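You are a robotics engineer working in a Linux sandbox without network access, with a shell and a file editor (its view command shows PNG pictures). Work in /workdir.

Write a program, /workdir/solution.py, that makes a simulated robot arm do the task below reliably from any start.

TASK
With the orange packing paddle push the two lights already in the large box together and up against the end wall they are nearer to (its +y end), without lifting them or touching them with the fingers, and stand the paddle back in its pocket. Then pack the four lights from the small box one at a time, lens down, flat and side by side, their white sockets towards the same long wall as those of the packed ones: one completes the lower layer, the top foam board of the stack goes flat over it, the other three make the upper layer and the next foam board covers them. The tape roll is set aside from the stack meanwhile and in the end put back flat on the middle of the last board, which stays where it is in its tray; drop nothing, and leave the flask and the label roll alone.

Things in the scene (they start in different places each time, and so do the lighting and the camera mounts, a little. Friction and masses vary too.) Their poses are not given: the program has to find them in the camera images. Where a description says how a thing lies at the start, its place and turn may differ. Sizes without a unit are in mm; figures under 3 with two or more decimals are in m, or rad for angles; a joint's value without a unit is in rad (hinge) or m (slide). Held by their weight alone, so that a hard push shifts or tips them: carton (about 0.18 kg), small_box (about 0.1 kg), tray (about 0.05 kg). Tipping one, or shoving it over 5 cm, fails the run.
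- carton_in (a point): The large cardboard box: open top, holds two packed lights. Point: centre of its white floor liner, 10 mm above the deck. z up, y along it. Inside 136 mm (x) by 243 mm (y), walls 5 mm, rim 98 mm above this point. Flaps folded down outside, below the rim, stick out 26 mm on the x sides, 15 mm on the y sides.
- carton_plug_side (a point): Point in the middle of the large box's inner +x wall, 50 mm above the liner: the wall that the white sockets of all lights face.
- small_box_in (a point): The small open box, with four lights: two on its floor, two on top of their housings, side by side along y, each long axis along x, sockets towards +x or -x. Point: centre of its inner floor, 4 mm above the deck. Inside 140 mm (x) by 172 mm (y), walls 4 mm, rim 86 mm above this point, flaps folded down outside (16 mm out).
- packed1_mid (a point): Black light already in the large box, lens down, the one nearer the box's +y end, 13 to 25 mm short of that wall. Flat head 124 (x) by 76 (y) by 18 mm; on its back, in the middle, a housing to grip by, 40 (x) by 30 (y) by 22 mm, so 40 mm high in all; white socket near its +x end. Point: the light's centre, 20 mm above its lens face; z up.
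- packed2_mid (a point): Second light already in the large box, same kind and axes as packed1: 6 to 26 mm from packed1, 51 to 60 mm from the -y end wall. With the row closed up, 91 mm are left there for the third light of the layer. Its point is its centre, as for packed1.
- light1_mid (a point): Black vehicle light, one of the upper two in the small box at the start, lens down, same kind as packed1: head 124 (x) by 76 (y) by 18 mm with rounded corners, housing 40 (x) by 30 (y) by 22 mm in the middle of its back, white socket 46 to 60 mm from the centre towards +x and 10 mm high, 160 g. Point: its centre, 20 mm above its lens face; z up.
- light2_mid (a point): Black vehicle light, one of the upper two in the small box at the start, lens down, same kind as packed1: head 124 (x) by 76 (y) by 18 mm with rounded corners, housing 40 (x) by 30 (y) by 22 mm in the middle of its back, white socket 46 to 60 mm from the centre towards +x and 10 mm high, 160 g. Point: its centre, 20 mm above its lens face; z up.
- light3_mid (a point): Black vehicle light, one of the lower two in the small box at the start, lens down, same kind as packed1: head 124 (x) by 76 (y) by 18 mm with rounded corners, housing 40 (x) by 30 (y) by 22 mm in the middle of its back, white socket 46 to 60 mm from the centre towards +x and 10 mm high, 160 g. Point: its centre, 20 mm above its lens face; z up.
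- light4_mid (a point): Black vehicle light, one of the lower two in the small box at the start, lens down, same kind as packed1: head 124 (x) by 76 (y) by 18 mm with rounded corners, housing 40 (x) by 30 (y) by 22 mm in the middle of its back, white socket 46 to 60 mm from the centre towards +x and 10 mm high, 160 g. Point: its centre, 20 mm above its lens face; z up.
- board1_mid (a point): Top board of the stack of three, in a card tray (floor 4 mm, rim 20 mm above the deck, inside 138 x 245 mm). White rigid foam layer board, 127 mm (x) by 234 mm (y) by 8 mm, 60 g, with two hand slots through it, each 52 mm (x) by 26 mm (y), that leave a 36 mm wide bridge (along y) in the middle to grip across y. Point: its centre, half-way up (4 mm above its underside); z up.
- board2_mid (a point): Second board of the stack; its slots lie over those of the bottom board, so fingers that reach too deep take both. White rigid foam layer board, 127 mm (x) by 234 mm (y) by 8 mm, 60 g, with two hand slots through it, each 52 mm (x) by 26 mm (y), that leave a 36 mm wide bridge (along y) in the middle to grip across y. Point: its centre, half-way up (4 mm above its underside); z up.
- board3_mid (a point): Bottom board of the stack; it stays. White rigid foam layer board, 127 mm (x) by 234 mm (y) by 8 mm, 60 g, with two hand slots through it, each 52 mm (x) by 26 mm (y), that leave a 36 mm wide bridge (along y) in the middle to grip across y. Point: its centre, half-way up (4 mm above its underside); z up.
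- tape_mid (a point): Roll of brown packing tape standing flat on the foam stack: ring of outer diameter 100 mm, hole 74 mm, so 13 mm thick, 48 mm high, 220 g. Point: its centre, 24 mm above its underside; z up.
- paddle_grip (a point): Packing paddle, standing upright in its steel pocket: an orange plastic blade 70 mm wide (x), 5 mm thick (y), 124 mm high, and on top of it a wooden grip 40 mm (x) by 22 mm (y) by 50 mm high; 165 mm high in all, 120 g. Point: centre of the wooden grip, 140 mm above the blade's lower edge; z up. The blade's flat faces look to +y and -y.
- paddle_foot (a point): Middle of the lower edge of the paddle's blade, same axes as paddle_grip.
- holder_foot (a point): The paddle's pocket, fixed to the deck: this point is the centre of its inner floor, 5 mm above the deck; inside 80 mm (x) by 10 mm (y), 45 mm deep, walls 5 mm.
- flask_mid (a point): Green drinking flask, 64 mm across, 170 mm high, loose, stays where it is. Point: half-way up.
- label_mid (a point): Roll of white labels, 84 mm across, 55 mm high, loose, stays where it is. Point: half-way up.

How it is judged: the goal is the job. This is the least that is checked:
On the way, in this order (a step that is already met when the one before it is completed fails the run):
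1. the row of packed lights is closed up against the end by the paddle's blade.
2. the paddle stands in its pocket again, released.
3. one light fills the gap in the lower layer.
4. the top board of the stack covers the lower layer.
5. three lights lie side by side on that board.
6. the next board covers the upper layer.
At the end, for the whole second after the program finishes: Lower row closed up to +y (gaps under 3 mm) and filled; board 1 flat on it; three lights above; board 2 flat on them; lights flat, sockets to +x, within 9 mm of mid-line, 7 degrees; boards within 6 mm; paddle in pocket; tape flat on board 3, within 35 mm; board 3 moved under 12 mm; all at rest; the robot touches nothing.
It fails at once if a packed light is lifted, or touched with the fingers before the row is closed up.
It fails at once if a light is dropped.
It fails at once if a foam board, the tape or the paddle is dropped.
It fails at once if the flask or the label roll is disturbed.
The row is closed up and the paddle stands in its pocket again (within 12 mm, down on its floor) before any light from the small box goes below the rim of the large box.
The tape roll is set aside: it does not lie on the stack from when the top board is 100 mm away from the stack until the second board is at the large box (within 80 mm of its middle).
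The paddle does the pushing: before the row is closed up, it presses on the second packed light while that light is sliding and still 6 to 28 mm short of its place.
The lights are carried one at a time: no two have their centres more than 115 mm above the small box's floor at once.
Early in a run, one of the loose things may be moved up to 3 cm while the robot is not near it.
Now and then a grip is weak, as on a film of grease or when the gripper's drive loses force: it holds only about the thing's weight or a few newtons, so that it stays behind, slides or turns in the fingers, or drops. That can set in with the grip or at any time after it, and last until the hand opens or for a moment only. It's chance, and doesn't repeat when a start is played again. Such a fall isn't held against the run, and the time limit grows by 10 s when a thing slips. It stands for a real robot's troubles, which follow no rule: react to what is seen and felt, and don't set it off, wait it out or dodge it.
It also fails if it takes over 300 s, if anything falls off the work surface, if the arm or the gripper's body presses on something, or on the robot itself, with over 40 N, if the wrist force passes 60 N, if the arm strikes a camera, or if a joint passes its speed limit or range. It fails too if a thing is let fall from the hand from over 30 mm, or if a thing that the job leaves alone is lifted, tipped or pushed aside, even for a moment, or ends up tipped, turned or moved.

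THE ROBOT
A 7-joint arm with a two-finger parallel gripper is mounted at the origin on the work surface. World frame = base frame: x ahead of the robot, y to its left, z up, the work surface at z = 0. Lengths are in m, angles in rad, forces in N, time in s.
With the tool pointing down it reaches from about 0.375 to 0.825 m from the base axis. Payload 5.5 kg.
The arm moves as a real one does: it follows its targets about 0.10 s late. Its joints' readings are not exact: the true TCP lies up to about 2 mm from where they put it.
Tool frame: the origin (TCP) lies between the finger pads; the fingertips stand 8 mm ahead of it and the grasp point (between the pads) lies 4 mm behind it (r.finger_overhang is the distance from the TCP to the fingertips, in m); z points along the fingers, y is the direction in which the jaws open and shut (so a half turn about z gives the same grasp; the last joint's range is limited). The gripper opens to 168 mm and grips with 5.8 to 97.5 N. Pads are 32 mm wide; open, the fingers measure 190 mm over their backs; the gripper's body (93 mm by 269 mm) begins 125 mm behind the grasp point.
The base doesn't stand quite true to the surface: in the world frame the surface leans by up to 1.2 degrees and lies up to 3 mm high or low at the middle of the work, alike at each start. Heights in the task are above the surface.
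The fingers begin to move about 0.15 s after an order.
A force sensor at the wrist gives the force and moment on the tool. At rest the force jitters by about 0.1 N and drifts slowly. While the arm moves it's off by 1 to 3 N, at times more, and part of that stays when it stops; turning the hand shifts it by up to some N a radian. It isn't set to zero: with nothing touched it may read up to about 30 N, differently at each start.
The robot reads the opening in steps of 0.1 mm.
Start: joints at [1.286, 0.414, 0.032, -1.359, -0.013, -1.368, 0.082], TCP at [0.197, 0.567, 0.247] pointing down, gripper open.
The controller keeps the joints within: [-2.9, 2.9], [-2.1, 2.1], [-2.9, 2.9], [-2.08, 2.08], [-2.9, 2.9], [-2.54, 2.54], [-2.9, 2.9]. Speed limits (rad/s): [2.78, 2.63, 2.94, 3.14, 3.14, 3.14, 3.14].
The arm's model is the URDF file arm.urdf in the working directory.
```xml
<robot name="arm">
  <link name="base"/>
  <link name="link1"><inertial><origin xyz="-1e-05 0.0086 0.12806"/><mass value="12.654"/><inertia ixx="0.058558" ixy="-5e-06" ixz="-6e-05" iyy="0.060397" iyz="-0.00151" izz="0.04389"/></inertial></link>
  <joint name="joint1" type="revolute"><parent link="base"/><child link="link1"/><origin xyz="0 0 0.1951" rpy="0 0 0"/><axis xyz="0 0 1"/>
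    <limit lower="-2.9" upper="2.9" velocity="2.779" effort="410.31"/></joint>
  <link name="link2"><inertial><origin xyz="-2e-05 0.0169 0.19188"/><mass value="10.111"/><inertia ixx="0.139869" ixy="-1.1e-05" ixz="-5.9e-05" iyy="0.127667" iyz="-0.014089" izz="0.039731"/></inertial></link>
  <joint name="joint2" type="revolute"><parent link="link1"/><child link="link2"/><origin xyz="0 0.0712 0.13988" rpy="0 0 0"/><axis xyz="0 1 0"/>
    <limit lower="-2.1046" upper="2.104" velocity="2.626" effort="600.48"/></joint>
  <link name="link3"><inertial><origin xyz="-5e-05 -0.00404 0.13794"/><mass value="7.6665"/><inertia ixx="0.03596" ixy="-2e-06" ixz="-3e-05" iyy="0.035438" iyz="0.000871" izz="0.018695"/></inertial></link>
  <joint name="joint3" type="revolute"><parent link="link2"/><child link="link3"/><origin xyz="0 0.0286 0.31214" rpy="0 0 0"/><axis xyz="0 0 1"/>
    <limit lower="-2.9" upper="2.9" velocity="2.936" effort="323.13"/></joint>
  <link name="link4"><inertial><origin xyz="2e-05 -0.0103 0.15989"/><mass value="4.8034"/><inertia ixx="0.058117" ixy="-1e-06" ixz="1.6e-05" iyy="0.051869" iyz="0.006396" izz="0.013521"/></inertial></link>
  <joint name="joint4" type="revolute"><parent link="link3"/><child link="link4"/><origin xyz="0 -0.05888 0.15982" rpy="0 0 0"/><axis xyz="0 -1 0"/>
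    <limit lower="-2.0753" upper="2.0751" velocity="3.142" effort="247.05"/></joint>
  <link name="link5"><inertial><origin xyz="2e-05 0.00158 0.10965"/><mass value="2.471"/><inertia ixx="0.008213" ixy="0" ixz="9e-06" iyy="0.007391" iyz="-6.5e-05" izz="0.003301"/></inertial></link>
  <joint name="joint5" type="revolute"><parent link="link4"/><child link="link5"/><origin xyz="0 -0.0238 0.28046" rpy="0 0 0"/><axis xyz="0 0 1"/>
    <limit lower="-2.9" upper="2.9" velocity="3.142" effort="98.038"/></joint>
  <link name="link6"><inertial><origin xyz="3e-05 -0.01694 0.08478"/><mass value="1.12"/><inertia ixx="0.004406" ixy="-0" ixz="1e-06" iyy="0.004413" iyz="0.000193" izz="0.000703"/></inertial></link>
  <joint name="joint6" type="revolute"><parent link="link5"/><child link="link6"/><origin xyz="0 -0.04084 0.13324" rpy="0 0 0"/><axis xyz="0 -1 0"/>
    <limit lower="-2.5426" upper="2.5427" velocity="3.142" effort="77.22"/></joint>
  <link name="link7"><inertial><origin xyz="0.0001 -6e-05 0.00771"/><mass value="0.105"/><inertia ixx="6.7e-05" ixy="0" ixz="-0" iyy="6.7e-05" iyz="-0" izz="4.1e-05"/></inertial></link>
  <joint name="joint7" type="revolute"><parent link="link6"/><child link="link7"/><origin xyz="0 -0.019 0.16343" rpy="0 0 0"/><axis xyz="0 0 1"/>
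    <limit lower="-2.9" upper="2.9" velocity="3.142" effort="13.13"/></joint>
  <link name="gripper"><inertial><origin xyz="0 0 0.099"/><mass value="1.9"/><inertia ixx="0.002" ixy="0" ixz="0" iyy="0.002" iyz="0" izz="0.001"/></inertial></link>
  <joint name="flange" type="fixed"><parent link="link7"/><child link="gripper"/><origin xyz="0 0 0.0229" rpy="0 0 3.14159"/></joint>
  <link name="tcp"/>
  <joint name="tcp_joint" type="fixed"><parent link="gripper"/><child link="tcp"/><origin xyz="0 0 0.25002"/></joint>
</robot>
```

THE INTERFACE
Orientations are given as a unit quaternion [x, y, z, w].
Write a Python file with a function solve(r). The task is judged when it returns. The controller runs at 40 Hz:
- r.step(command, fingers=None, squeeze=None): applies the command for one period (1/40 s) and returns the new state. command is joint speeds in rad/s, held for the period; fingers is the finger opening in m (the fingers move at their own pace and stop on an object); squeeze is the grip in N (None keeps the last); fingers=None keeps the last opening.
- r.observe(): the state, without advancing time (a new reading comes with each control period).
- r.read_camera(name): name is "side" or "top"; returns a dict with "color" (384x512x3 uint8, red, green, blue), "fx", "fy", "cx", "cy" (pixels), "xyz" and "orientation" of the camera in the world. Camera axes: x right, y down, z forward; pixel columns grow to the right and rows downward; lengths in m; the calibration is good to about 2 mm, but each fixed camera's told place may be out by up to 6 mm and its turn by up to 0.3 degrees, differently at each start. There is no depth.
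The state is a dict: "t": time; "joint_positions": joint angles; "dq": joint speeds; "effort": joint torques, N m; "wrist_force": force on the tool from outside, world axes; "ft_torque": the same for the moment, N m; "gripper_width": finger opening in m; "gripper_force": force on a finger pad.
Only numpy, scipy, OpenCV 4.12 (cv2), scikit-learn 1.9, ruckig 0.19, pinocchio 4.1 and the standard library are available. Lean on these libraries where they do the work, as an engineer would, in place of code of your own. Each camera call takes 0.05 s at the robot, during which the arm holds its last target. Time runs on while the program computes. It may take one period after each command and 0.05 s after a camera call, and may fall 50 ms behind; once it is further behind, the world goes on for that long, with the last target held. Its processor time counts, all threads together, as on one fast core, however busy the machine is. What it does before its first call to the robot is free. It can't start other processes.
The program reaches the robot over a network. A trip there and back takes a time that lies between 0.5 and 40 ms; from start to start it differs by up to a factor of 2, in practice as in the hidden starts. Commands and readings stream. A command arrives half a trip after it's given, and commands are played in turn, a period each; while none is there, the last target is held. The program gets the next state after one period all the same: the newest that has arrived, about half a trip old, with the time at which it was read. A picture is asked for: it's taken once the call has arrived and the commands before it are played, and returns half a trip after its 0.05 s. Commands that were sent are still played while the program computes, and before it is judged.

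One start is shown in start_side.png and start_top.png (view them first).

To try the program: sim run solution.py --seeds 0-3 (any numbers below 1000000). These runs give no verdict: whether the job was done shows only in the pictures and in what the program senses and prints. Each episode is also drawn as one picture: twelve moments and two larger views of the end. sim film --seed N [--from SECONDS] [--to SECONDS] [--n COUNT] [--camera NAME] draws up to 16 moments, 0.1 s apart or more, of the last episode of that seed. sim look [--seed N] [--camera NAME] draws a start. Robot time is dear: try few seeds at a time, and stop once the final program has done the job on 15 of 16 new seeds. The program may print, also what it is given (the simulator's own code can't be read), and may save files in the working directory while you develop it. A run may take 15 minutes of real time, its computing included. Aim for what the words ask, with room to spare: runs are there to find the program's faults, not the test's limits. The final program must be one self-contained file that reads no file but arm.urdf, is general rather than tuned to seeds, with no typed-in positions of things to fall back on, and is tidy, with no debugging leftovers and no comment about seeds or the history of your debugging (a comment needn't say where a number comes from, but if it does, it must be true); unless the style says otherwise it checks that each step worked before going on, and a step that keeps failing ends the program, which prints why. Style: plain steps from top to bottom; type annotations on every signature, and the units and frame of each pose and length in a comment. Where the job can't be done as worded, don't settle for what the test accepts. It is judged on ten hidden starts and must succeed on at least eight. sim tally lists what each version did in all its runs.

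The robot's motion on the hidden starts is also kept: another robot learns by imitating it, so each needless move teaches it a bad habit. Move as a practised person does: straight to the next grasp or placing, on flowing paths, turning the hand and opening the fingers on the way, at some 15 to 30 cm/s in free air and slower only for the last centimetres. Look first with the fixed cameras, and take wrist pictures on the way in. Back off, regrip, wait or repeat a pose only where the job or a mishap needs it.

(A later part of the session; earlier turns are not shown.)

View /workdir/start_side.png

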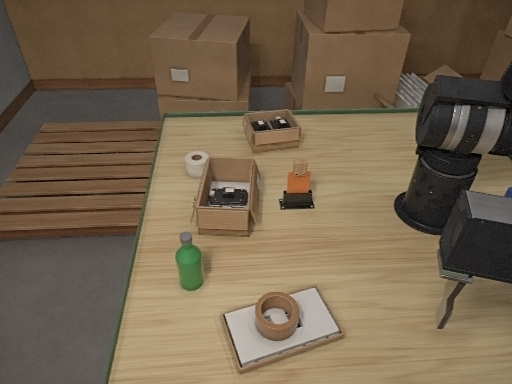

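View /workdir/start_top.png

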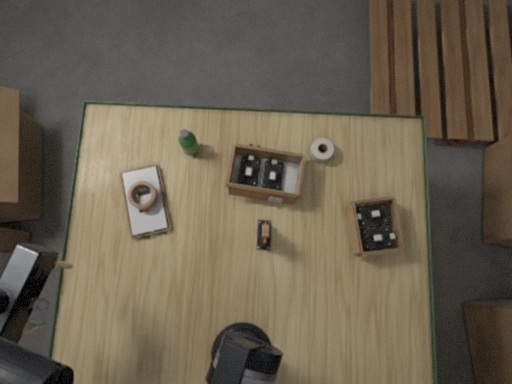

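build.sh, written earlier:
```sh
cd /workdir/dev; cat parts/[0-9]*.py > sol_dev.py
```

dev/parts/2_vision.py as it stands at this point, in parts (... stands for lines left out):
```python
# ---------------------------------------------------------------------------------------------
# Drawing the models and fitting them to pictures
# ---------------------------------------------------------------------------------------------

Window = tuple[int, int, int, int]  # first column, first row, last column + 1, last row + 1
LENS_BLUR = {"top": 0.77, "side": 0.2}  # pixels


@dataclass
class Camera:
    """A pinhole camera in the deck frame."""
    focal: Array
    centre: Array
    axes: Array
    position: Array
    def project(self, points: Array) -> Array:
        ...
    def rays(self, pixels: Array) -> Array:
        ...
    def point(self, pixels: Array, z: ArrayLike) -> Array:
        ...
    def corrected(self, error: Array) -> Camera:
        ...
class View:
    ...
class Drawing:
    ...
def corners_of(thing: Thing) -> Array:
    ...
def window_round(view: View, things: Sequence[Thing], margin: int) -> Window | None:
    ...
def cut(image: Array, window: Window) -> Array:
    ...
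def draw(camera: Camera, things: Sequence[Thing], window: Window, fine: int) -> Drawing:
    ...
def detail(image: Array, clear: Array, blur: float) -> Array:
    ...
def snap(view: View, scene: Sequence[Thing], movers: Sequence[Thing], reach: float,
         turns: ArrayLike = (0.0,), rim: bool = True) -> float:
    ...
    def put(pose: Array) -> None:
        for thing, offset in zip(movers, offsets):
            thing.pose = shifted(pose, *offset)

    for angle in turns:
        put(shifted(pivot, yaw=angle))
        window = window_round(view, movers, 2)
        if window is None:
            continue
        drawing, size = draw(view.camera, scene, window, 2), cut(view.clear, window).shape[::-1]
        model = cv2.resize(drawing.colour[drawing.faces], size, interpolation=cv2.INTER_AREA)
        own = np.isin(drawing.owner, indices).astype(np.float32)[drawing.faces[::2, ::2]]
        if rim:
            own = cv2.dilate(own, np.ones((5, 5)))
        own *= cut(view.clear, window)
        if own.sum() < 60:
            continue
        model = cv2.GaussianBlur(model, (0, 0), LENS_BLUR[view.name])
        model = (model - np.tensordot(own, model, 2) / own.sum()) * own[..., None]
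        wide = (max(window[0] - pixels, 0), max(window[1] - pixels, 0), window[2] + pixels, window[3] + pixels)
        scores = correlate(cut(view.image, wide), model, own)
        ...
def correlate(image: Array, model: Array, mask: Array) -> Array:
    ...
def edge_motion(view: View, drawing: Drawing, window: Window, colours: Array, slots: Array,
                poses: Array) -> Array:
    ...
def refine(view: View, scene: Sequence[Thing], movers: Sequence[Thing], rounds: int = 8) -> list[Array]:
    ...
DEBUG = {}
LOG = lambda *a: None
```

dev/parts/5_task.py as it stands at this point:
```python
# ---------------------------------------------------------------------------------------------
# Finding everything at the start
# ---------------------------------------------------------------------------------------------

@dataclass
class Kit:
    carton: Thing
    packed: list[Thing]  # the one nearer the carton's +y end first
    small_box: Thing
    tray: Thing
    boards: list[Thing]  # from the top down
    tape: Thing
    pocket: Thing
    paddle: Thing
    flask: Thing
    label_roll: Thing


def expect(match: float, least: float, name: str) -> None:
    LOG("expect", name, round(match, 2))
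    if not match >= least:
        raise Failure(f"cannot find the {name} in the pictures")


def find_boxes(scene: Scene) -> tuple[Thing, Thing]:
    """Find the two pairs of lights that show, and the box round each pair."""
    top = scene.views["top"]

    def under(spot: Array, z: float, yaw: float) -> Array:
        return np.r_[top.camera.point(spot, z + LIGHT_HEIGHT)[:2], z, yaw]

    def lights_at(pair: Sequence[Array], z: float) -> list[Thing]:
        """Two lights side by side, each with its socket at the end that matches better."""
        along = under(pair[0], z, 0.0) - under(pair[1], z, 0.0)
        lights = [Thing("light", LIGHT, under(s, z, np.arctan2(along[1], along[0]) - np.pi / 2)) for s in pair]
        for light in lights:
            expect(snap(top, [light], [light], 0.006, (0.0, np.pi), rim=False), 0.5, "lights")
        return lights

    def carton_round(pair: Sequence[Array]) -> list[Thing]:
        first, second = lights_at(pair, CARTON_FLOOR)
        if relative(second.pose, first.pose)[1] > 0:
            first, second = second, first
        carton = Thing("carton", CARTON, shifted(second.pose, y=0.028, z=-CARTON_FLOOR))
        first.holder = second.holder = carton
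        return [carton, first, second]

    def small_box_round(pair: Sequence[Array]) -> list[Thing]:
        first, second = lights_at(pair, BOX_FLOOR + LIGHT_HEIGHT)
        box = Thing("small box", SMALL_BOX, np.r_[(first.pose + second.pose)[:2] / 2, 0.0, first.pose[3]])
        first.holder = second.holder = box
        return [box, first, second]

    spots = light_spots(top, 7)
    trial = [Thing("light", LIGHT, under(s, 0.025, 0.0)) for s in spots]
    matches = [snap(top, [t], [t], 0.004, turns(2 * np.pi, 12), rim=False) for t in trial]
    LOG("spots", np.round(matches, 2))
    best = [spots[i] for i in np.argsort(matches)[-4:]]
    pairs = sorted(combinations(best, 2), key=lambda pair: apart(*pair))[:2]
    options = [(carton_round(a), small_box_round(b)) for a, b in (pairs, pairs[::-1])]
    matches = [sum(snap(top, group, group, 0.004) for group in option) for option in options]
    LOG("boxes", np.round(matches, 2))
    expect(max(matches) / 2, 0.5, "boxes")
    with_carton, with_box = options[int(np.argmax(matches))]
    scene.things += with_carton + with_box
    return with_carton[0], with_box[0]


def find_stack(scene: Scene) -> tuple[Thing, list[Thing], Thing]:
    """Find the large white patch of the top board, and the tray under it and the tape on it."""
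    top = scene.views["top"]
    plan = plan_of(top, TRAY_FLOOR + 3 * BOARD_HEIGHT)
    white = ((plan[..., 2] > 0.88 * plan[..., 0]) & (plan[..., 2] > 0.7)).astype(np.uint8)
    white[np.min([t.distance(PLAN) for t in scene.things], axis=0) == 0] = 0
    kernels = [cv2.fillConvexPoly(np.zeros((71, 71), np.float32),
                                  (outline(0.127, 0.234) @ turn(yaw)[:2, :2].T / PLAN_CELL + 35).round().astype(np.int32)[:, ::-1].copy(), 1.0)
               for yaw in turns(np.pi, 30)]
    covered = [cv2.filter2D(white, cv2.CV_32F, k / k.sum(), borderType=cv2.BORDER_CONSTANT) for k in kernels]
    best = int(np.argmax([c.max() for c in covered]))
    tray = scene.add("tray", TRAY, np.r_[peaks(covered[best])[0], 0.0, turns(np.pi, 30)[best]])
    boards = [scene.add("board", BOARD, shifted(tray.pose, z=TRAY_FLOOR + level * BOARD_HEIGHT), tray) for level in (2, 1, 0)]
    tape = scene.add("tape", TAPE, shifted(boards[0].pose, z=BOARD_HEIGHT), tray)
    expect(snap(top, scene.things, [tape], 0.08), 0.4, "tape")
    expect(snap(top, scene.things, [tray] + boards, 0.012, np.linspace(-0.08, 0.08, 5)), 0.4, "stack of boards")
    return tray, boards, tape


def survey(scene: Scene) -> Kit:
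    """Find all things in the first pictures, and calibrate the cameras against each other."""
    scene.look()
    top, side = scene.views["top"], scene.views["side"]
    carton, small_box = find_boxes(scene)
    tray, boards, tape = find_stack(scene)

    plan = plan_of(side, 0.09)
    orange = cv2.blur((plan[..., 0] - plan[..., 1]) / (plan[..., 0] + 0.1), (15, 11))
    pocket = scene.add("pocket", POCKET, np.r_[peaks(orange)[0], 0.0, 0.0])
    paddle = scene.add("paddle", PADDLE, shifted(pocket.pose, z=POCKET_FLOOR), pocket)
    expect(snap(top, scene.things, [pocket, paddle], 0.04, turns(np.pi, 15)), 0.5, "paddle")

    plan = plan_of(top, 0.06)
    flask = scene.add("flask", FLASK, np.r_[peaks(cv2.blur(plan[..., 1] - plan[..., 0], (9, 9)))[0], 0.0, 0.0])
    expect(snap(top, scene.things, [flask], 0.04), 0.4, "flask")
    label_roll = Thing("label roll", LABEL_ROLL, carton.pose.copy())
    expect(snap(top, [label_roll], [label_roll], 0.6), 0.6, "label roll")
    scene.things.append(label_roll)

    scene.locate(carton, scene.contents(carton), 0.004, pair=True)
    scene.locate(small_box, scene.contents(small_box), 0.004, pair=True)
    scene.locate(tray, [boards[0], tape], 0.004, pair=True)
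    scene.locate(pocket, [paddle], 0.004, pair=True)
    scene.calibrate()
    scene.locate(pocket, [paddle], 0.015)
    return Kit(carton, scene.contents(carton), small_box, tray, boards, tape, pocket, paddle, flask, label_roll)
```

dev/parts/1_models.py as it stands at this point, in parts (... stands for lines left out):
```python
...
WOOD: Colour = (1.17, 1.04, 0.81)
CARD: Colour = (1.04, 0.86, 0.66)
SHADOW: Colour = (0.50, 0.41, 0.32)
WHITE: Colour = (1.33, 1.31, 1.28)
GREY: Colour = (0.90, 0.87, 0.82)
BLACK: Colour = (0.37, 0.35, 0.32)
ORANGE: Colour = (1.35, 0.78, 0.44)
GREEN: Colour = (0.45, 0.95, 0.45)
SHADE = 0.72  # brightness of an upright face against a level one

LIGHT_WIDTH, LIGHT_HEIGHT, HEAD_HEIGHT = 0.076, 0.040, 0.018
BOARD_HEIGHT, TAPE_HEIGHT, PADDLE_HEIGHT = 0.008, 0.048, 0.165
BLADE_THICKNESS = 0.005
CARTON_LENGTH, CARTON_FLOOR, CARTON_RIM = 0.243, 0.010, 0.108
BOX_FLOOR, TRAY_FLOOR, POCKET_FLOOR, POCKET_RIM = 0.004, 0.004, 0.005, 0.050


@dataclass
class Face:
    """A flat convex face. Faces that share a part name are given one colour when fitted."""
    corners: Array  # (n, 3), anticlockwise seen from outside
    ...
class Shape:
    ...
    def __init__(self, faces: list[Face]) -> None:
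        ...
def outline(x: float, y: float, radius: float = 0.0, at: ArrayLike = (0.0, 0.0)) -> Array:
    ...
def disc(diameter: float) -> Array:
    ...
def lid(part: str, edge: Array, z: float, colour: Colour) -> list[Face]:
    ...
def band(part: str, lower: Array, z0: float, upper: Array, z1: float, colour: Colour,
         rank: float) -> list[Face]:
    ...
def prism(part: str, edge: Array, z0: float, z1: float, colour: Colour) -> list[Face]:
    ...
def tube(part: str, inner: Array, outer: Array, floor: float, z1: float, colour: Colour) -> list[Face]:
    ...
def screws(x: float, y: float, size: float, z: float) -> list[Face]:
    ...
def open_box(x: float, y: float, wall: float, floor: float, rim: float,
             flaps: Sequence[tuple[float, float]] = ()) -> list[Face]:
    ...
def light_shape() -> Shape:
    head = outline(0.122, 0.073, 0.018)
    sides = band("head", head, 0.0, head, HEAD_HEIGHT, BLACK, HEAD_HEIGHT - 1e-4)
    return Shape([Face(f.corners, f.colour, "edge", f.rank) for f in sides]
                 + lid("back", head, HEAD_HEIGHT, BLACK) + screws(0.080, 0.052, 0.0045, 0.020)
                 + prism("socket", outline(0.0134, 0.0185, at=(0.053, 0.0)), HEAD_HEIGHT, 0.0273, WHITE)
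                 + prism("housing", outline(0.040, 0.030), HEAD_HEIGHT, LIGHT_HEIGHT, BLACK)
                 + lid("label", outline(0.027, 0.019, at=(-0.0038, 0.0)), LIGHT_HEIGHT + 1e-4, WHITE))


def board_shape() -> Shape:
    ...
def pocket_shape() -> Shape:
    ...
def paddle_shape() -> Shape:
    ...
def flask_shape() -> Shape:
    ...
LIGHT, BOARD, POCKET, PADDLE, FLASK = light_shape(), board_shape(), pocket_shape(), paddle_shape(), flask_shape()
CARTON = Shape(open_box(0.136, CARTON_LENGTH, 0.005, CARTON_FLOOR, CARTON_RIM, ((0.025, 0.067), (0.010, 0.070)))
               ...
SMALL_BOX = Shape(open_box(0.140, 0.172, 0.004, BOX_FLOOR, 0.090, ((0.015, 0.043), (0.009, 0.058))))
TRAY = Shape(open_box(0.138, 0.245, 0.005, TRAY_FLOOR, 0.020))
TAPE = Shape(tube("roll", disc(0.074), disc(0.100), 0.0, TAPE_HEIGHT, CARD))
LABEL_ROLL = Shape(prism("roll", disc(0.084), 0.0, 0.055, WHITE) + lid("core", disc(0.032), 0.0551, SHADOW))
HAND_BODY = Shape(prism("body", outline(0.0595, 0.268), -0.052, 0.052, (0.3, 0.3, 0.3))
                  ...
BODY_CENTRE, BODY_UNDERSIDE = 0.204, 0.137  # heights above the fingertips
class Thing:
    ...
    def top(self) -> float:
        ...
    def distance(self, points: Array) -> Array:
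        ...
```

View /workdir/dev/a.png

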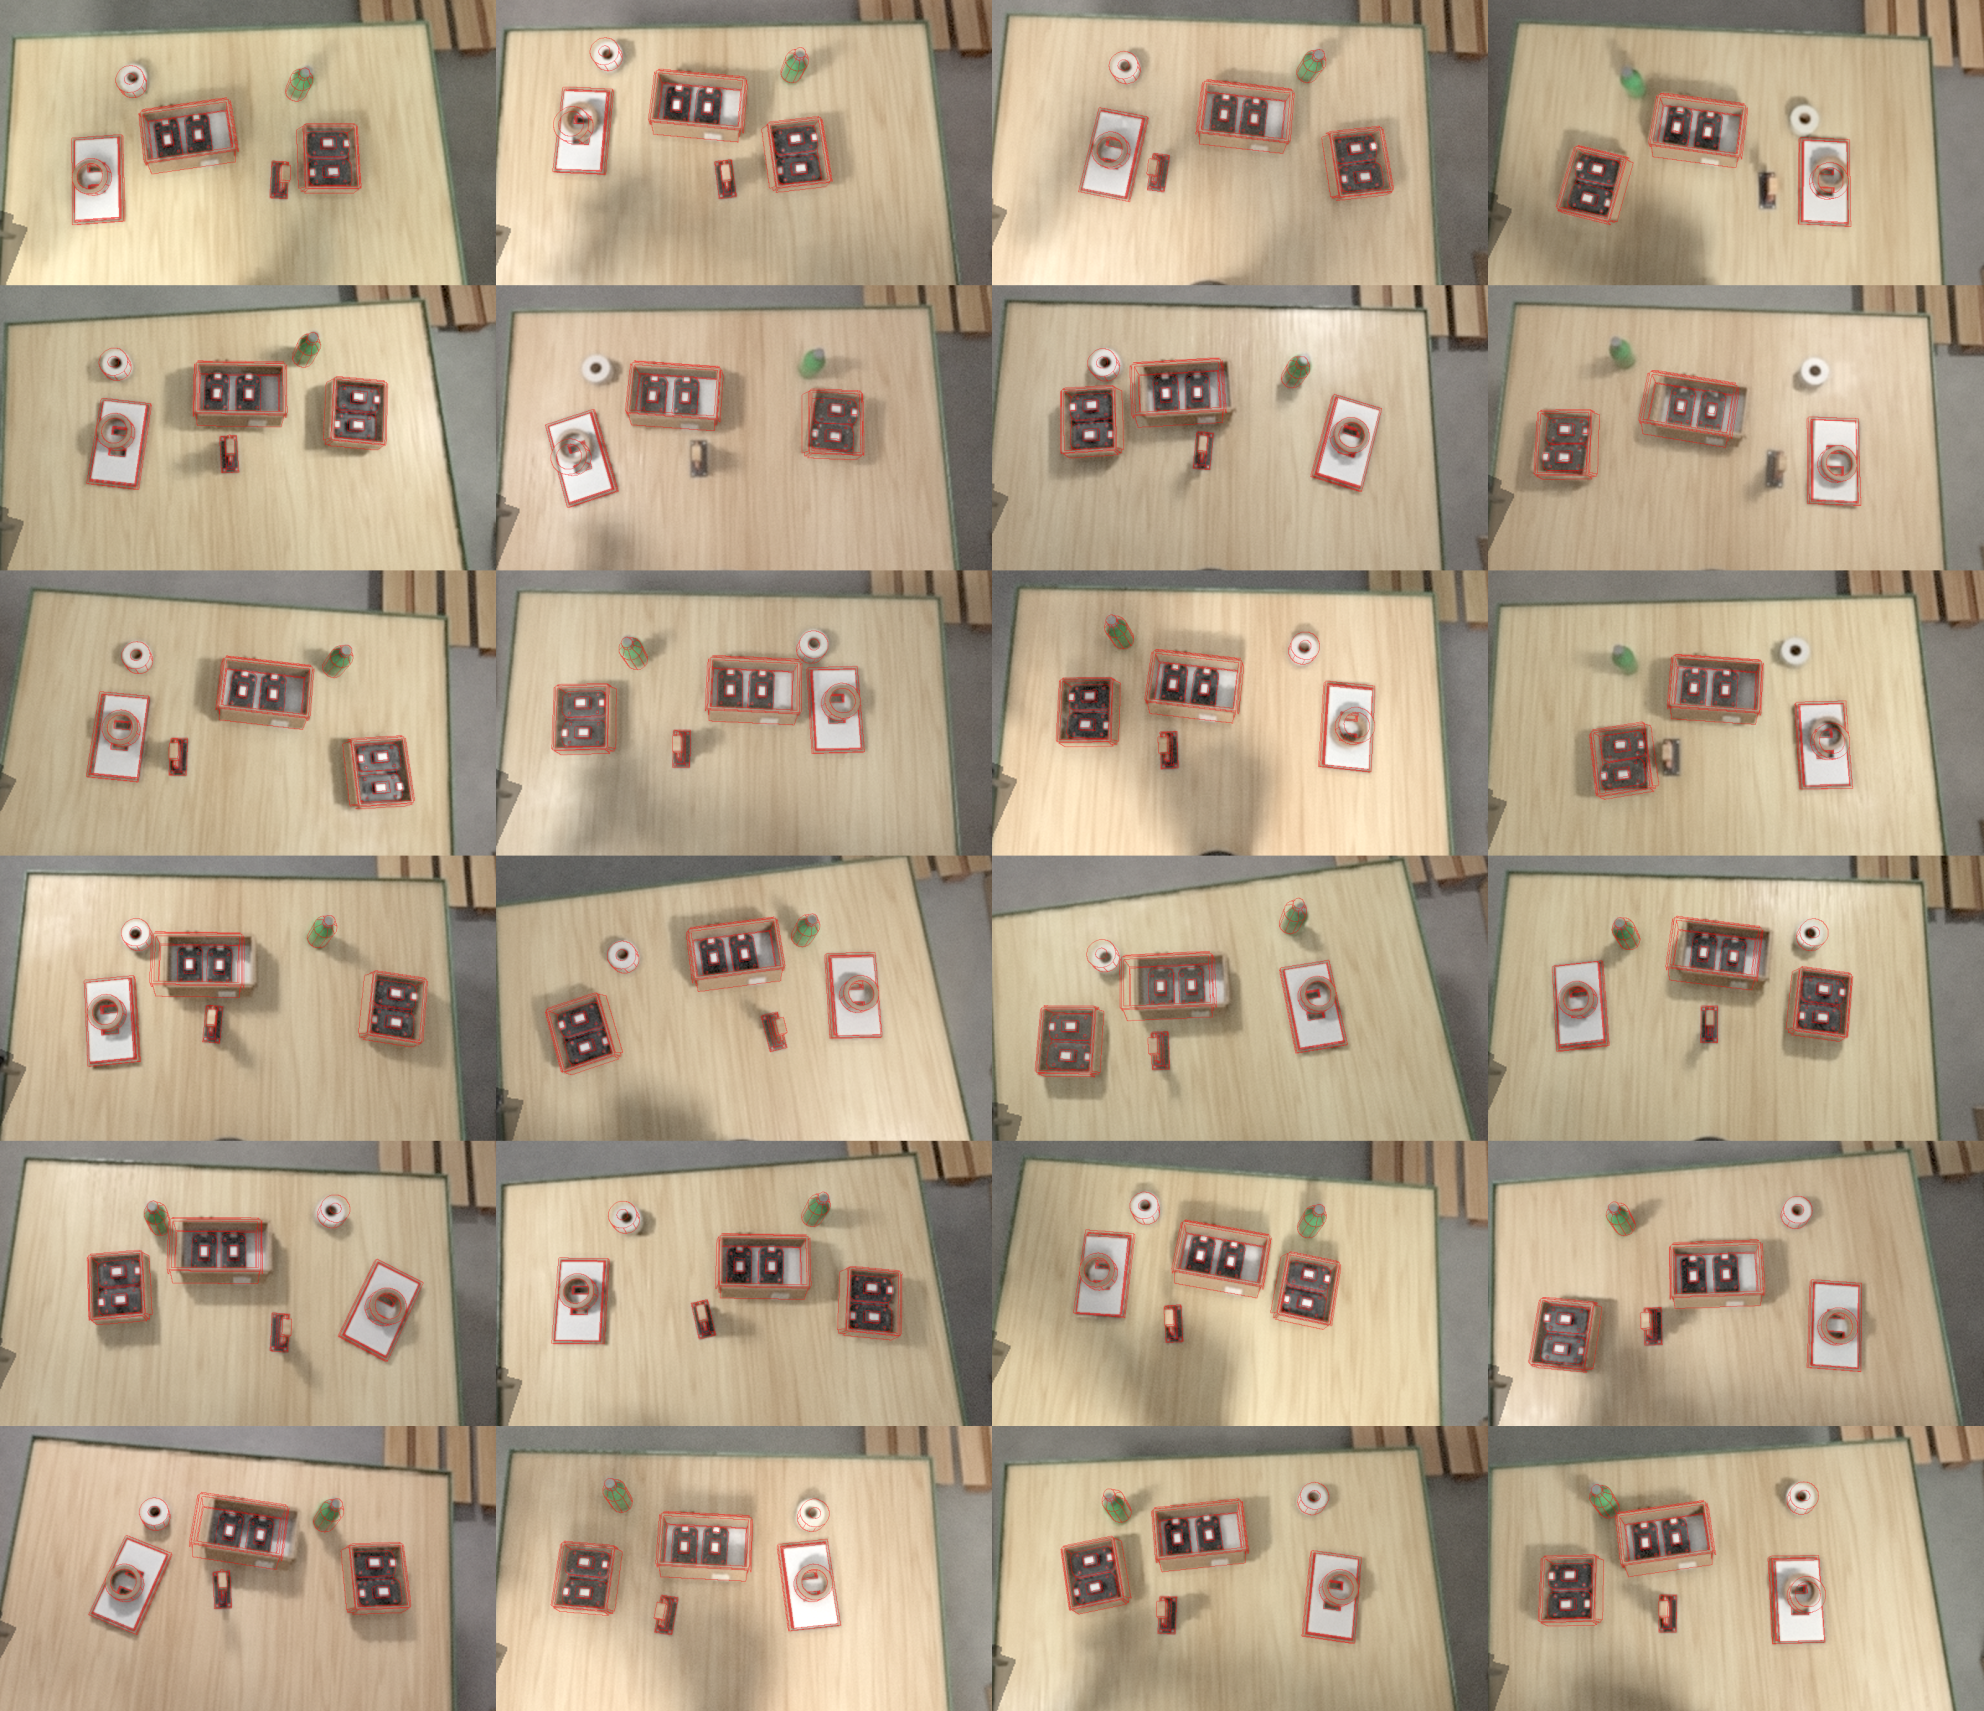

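```bash
cd /workdir/dev; python - <<'E'
s=open('parts/2_vision.py').read()
s=s.replace('''LENS_BLUR = {"top": 0.77, "side": 0.2}  # pixels
''','''LENS_BLUR = {"top": 0.77, "side": 0.2}  # pixels
# Brightness and two colour differences, the latter stressed because shadows change them less.
OPPONENT = np.array([[0.33, 0.33, 0.33], [1.6, 0.0, -1.6], [-1.2, 2.4, -1.2]], np.float32)
''')
s=s.replace("model = cv2.resize(drawing.colour[drawing.faces], size,","model = cv2.resize((drawing.colour @ OPPONENT.T)[drawing.faces], size,")
s=s.replace("correlate(cut(view.image, wide), model, own)","correlate(cv2.transform(cut(view.image, wide), OPPONENT), model, own)")
open('parts/2_vision.py','w').write(s)
s=open('parts/5_task.py').read()
i=s.index('    def under(spot'); j=s.index('    scene.things += with_carton')
s=s[:i]+'''    def under(spot: Array, z: float, yaw: float) -> Array:
        """The pose of a light at height z whose label shows at the spot."""
        return shifted(np.r_[top.camera.point(spot, z + LIGHT_HEIGHT)[:2], z, yaw], x=-LABEL_OFFSET)

    def row_yaw(first: Array, second: Array) -> float:
        along = under(first, 0.0, 0.0) - under(second, 0.0, 0.0)
        return np.arctan2(along[1], along[0]) - np.pi / 2

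    def carton_round(first: Array, second: Array) -> list[Thing]:
        poses = [under(spot, CARTON_FLOOR, row_yaw(first, second)) for spot in (first, second)]
        carton = Thing("carton", CARTON, shifted(poses[1], y=0.028, z=-CARTON_FLOOR))
        return [carton] + [Thing("packed light", LIGHT, pose, carton) for pose in poses]

    def small_box_round(first: Array, second: Array) -> list[Thing]:
        poses = [under(spot, BOX_FLOOR + LIGHT_HEIGHT, row_yaw(first, second)) for spot in (first, second)]
        box = Thing("small box", SMALL_BOX, np.r_[np.mean(poses, axis=0)[:2], 0.0, poses[0][3]])
        group = [box] + [Thing("light", LIGHT, pose, box) for pose in poses]
        for light in group[1:]:
            snap(top, group, [light], 0.010, (0.0, np.pi), rim=False)
        return group

    spots = light_spots(top, 6)
    trial = [Thing("light", LIGHT, under(spot, 0.025, 0.0)) for spot in spots]
    matches = [snap(top, [t], [t], 0.008, turns(2 * np.pi, 12), rim=False) for t in trial]
    LOG("spots", np.round(matches, 2))
    best = [spots[i] for i in np.argsort(matches)[-4:]]
    pairs = sorted(combinations(best, 2), key=lambda pair: apart(*pair))[:2]
    cartons = [carton_round(*pair[::order]) for pair in pairs for order in (1, -1)]
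    matches = [snap(top, group, group, 0.004) for group in cartons]
    LOG("boxes", np.round(matches, 2))
    expect(max(matches), 0.5, "carton")
    with_carton = cartons[np.argmax(matches)]
    with_box = small_box_round(*pairs[1 - np.argmax(matches) // 2])
    expect(snap(top, with_box, with_box, 0.004), 0.5, "small box")
'''+s[j:]
open('parts/5_task.py','w').write(s)
s=open('parts/1_models.py').read()
s=s.replace("at=(-0.0038, 0.0)","at=(LABEL_OFFSET, 0.0)").replace("BLADE_THICKNESS = 0.005\n","BLADE_THICKNESS = 0.005\nLABEL_OFFSET = -0.0038  # of the white label on a light's housing, along x\n")
open('parts/1_models.py','w').write(s)
E
sed -i 's/\[8:\],\[a\[2\]/[0:],[a[2]/' t7.py; sh build.sh; OMP_NUM_THREADS=1 python t7.py
```

View /workdir/dev/a.png

```text
s0.pk 1.27 [0.67 0.73 0.91 0.92 0.43 0.44] [0.72 0.74 0.88 0.75] [0.88, 0.89, 0.57, 0.76, 0.84, 0.82, 0.89] [[16.4, 3.1, 0.0, 0.1], [-1.1, -1.6, 0.0, -0.1]]
     car[-0.4,1.1,0.1] pac[-0.1,-0.1,-0.8] pac[-0.3,0.3,-0.2] sma[-0.6,1.1,0.8] lig[0.1,0.8,-0.2] lig[-0.3,0.8,0.2] tra[-0.2,0.3,-0.6] boa[-0.7,-1.4,0.4] tap[0.4,-2.4,-2.0] poc[0.6,-0.4,-0.1] pad[1.8,-1.9,0.6]
FAIL cannot find the tape in the pictures
s1.pk 0.36 [0.66 0.68 0.88 0.84 0.47 0.4 ] [0.71 0.72 0.71 0.85] [0.85, 0.91, 0.35] []
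s10.pk 1.33 [0.74 0.78 0.71 0.82 0.46 0.25] [0.68 0.71 0.73 0.89] [0.89, 0.89, 0.63, 0.79, 0.84, 0.82, 0.84] [[1.8, 2.2, 0.0, 0.2], [-0.1, 0.4, 0.0, -0.2]]
     car[0.3,-1.0,0.0] pac[0.7,-4.8,-3.6] pac[1.2,1.4,-1.0] sma[-0.6,0.8,0.2] lig[0.0,-0.8,-0.7] lig[-0.8,-2.4,1.5] tra[0.4,0.1,0.2] boa[-0.7,1.8,-0.1] tap[-0.6,-0.3,-1.0] poc[-0.1,0.4,-0.3] pad[1.1,1.2,-1.0]
FAIL cannot find the tape in the pictures
s11.pk 0.36 [0.82 0.72 0.74 0.76 0.46 0.23] [0.71 0.73 0.87 0.73] [0.87, 0.9, 0.31] []
s12.pk 1.21 [0.73 0.69 0.73 0.72 0.4  0.51] [0.6  0.62 0.85 0.71] [0.85, 0.83, 0.5, 0.8, 0.77, 0.73, 0.87] [[2.0, 5.5, 0.0, 0.1], [-3.8, -3.4, 0.0, 0.1]]
     car[-0.4,1.6,0.3] pac[3.8,-7.8,2.6] pac[0.1,-0.2,0.9] sma[0.1,0.8,0.2] lig[-0.1,0.2,0.1] lig[-0.3,-0.2,2.0] tra[1.1,-2.9,0.2] boa[-0.6,2.0,0.1] tap[0.1,-2.4,-7.9] poc[0.2,0.1,0.1] pad[1.0,0.8,-1.0]
FAIL cannot find the tape in the pictures
s13.pk 0.35 [0.77 0.71 0.76 0.76 0.38 0.43] [0.67 0.68 0.85 0.66] [0.85, 0.87, 0.37] []
s14.pk 1.45 [0.64 0.65 0.82 0.85 0.47 0.35] [0.65 0.56 0.64 0.79] [0.79, 0.82, 0.54, 0.77, 0.75, 0.73, 0.84] [[9.0, 3.1, 0.0, 0.4], [-0.9, -3.1, 0.0, 0.4]]
     car[-1.1,0.0,0.0] pac[0.3,0.2,2.9] pac[-0.5,-0.3,-0.6] sma[-0.3,-0.6,-0.0] lig[0.2,-0.5,0.7] lig[0.9,-0.1,-1.2] tra[1.4,-2.4,-0.4] boa[-0.6,1.6,0.2] tap[1.0,-0.9,2.5] poc[0.1,0.8,-0.8] pad[-0.3,1.4,2.0]
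s15.pk 1.28 [0.85 0.67 0.67 0.85 0.43 0.17] [0.71 0.64 0.67 0.8 ] [0.8, 0.85, 0.51, 0.76, 0.83, 0.76, 0.83] [[11.1, 2.1, 0.0, 0.2], [0.5, 1.4, 0.0, -0.9]]
     car[-0.6,0.1,0.3] pac[0.6,0.2,-2.1] pac[-0.1,0.2,0.9] sma[-0.6,0.3,0.2] lig[0.6,-0.3,-0.5] lig[1.0,-0.1,0.1] tra[4.5,-5.8,1.1] boa[0.1,0.4,-0.2] tap[0.1,-1.2,-10.4] poc[0.8,1.1,0.2] pad[-0.8,0.8,0.9]
s16.pk 1.02 [0.72 0.75 0.73 0.68 0.43 0.41] [0.6  0.59 0.89 0.72] [0.89, 0.7, 0.62, 0.81, 0.83, 0.74, 0.84] [[-1.9, -2.1, 0.0, 0.1]]
     car[-0.3,-0.4,0.5] pac[0.5,-4.7,-4.2] pac[-0.3,-0.6,1.3] sma[-0.1,1.7,0.5] lig[0.9,0.4,-0.5] lig[0.7,0.4,0.7] tra[-0.2,1.8,0.8] boa[-1.5,1.3,0.2] tap[-2.0,-3.7,-5.6] poc[0.3,-1.6,0.7] pad[0.8,1.1,-0.6]
s17.pk 1.14 [0.76 0.86 0.79 0.9  0.45 0.46] [0.64 0.61 0.87 0.71] [0.87, 0.8, 0.59, 0.8, 0.85, 0.77, 0.84] [[-7.1, 2.9, 0.0, -0.4]]
     car[0.1,0.8,-0.5] pac[-7.4,-8.2,-4.2] pac[0.9,0.0,-1.5] sma[-0.2,0.1,-0.1] lig[0.2,-0.4,-0.3] lig[0.1,-0.0,-0.2] tra[2.2,-0.9,-1.3] boa[0.1,0.7,0.2] tap[0.5,-1.9,-3.6] poc[0.5,0.1,0.1] pad[0.2,-2.2,3.4]
s18.pk 0.99 [0.7  0.76 0.89 0.82 0.31 0.42] [0.7  0.69 0.73 0.85] [0.85, 0.87, 0.43, 0.79, 0.85, 0.83, 0.87] [[1.4, 3.3, 0.0, 0.5], [1.3, 2.0, 0.0, -0.2]]
     car[-0.7,0.2,-0.2] pac[1.0,-0.7,2.7] pac[0.6,0.7,-0.4] sma[-2.4,-0.0,-0.4] lig[0.6,0.1,-0.3] lig[0.3,0.5,-0.2] tra[-4.8,-3.0,-0.5] boa[0.4,0.6,-0.1] tap[0.2,-0.9,-4.8] poc[0.1,-0.2,-0.5] pad[0.4,1.9,1.6]
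FAIL cannot find the tape in the pictures
s19.pk 0.28 [0.75 0.73 0.9  0.93 0.42 0.52] [0.67 0.62 0.86 0.71] [0.86, 0.85, 0.33] []
s2.pk 1.1 [0.69 0.69 0.83 0.73 0.46 0.45] [0.68 0.67 0.66 0.79] [0.79, 0.85, 0.52, 0.76, 0.74, 0.75, 0.85] [[2.3, -0.8, 0.0, -0.1], [-0.2, -0.2, 0.0, -0.5]]
     car[-1.3,-0.2,-0.1] pac[0.7,0.7,-2.9] pac[-0.1,0.7,-2.3] sma[-0.4,-1.5,-0.2] lig[-0.1,-3.5,-1.9] lig[-0.5,-3.2,-0.6] tra[-0.7,1.7,-0.2] boa[-0.1,1.2,-0.2] tap[0.5,-1.1,-1.1] poc[0.5,-0.6,-0.7] pad[-0.3,1.6,-0.9]
s20.pk 1.36 [0.73 0.72 0.71 0.77 0.46 0.41] [0.75 0.76 0.74 0.87] [0.87, 0.92, 0.59, 0.78, 0.81, 0.77, 0.86] [[-1.2, -0.8, 0.0, 0.1], [0.3, -3.4, 0.0, -0.5]]
     car[-1.4,0.1,-0.3] pac[1.7,-6.5,-1.3] pac[-0.3,-0.1,0.3] sma[-0.1,0.7,-0.2] lig[-0.1,-0.2,0.2] lig[0.3,0.2,-0.2] tra[-1.8,-0.7,-1.4] boa[0.1,1.6,-0.2] tap[-1.0,-2.4,-4.0] poc[0.4,1.0,-0.1] pad[1.8,1.3,-0.8]
s21.pk 1.73 [0.77 0.68 0.68 0.8  0.38 0.43] [0.57 0.65 0.61 0.78] [0.78, 0.85, 0.43, 0.8, 0.84, 0.73, 0.83] [[10.4, -1.0, 0.0, -0.2], [-0.9, -0.7, 0.0, 0.0]]
     car[-0.8,1.1,-0.3] pac[-0.0,1.1,-0.3] pac[-0.6,1.3,-0.6] sma[-0.5,-0.9,0.2] lig[1.2,-0.6,0.2] lig[0.3,-1.1,-0.5] tra[-0.1,-0.2,0.3] boa[-0.5,2.4,0.1] tap[0.7,-0.5,-0.8] poc[0.5,0.1,-0.6] pad[0.2,-0.2,2.6]
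s22.pk 1.8 [0.65 0.6  0.84 0.8  0.41 0.42] [0.63 0.64 0.64 0.8 ] [0.8, 0.88, 0.63, 0.78, 0.81, 0.74, 0.8] [[2.7, -0.5, 0.0, -0.2], [-4.5, -7.5, 0.0, 0.1]]
     car[-0.9,0.9,0.5] pac[-0.6,0.0,-0.5] pac[-0.9,1.1,0.3] sma[0.0,0.2,0.6] lig[0.7,-1.2,-0.8] lig[0.2,-0.1,2.4] tra[-2.4,-4.1,1.0] boa[0.2,2.3,0.2] tap[1.2,-1.2,-0.3] poc[-0.1,0.6,-0.2] pad[0.2,-0.4,2.3]
s23.pk 1.16 [0.67 0.67 0.8  0.78 0.43 0.39] [0.67 0.64 0.81 0.7 ] [0.81, 0.82, 0.64, 0.79, 0.87, 0.73, 0.87] [[1.4, 2.1, 0.0, -0.3], [-6.0, -6.6, 0.0, 0.3]]
     car[-2.3,0.9,-0.3] pac[0.9,0.1,-3.6] pac[-0.6,1.6,-1.6] sma[-0.2,0.5,-0.2] lig[-0.5,-0.1,0.0] lig[0.9,0.2,0.6] tra[-0.7,-2.0,-0.7] boa[0.5,4.1,-0.3] tap[-0.0,-1.4,-4.4] poc[-0.2,1.3,-0.2] pad[-0.1,-1.4,5.6]
s3.pk 0.91 [0.71 0.78 0.73 0.63 0.4  0.46] [0.71 0.69 0.86 0.68] [0.86, 0.89, 0.44, 0.71, 0.83, 0.79, 0.84] [[6.2, 4.5, 0.0, 0.3], [5.8, 5.0, 0.0, -0.4]]
     car[-1.2,0.4,-0.3] pac[0.0,0.0,0.0] pac[0.4,1.6,-1.8] sma[-0.5,1.4,0.6] lig[-0.3,-0.2,1.5] lig[-0.6,0.0,0.2] tra[0.8,-1.5,0.0] boa[-0.2,0.9,-0.3] tap[-0.7,-0.3,-1.8] poc[0.4,1.3,-0.5] pad[1.3,-2.5,0.1]
s4.pk 0.89 [0.71 0.69 0.79 0.79 0.36 0.45] [0.77 0.72 0.75 0.86] [0.86, 0.88, 0.59, 0.79, 0.84, 0.82, 0.88] [[-0.9, 1.3, 0.0, 0.5], [-1.6, -2.9, 0.0, -0.3]]
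     car[-1.1,0.8,-0.0] pac[1.1,0.8,-0.5] pac[0.3,0.7,-1.3] sma[0.0,0.5,0.1] lig[-0.3,-0.8,-0.4] lig[-0.4,0.3,0.5] tra[-5.5,0.4,1.1] boa[-0.4,2.1,0.2] tap[0.8,-2.1,-0.4] poc[0.3,-0.6,-0.1] pad[1.4,2.8,3.5]
s5.pk 0.87 [0.76 0.81 0.75 0.65 0.34 0.41] [0.56 0.59 0.88 0.7 ] [0.88, 0.76, 0.64, 0.83, 0.86, 0.75, 0.87] [[1.0, 1.2, 0.0, 0.2], [-2.4, -3.4, 0.0, -0.1]]
     car[-0.6,-0.4,-0.2] pac[2.3,1.1,0.9] pac[-0.9,0.4,-1.4] sma[-1.6,0.5,-0.7] lig[0.5,-0.0,-0.5] lig[0.2,-0.4,0.1] tra[1.0,0.3,-0.6] boa[-0.3,1.3,-0.4] tap[0.6,0.6,-10.2] poc[0.3,-0.6,-0.2] pad[0.1,-0.8,2.5]
s6.pk 0.93 [0.67 0.83 0.76 0.64 0.24 0.51] [0.64 0.66 0.66 0.81] [0.81, 0.84, 0.51, 0.75, 0.77, 0.76, 0.84] [[-2.4, -1.1, 0.0, 0.4], [-3.0, -3.4, 0.0, 0.2]]
     car[-0.5,1.1,0.0] pac[1.2,-2.3,-2.4] pac[0.0,0.5,-1.5] sma[-0.3,0.3,0.4] lig[-0.0,-2.0,-1.1] lig[-0.1,-2.6,1.5] tra[-0.0,1.5,-0.4] boa[-0.0,0.5,-0.1] tap[0.1,-1.1,-2.3] poc[-0.2,-0.7,-0.3] pad[-0.0,-0.4,5.7]
s7.pk 0.87 [0.81 0.89 0.77 0.88 0.35 0.42] [0.69 0.68 0.84 0.72] [0.84, 0.86, 0.62, 0.8, 0.89, 0.83, 0.82] [[-4.2, 0.1, 0.0, 0.8], [0.7, 1.2, 0.0, -0.7]]
     car[-0.3,-0.8,-0.0] pac[1.0,0.6,-0.9] pac[1.0,-0.6,-1.1] sma[-1.1,1.1,-0.5] lig[0.3,0.6,-0.7] lig[0.1,1.3,0.3] tra[-0.7,-2.3,-0.7] boa[0.3,-0.3,-0.5] tap[-0.6,-2.2,-0.4] poc[-0.4,0.5,-0.5] pad[0.5,0.6,0.1]
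s8.pk 0.9 [0.7  0.69 0.8  0.77 0.47 0.41] [0.64 0.69 0.89 0.73] [0.89, 0.87, 0.51, 0.82, 0.87, 0.77, 0.87] [[7.4, 4.5, 0.0, 0.4], [3.9, 3.4, 0.0, -0.1]]
     car[-0.2,1.2,-0.4] pac[0.4,1.3,-0.6] pac[-0.2,0.7,1.1] sma[-0.6,0.3,-0.1] lig[0.6,0.3,0.9] lig[0.3,0.1,-0.6] tra[0.8,0.9,-0.3] boa[-0.3,3.9,-0.1] tap[-1.4,-2.7,1.3] poc[0.6,0.1,-0.1] pad[0.5,-0.3,1.1]
FAIL cannot find the tape in the pictures
s9.pk 0.24 [0.69 0.68 0.92 0.92 0.26 0.43] [0.69 0.74 0.86 0.71] [0.86, 0.89, 0.36] []
```

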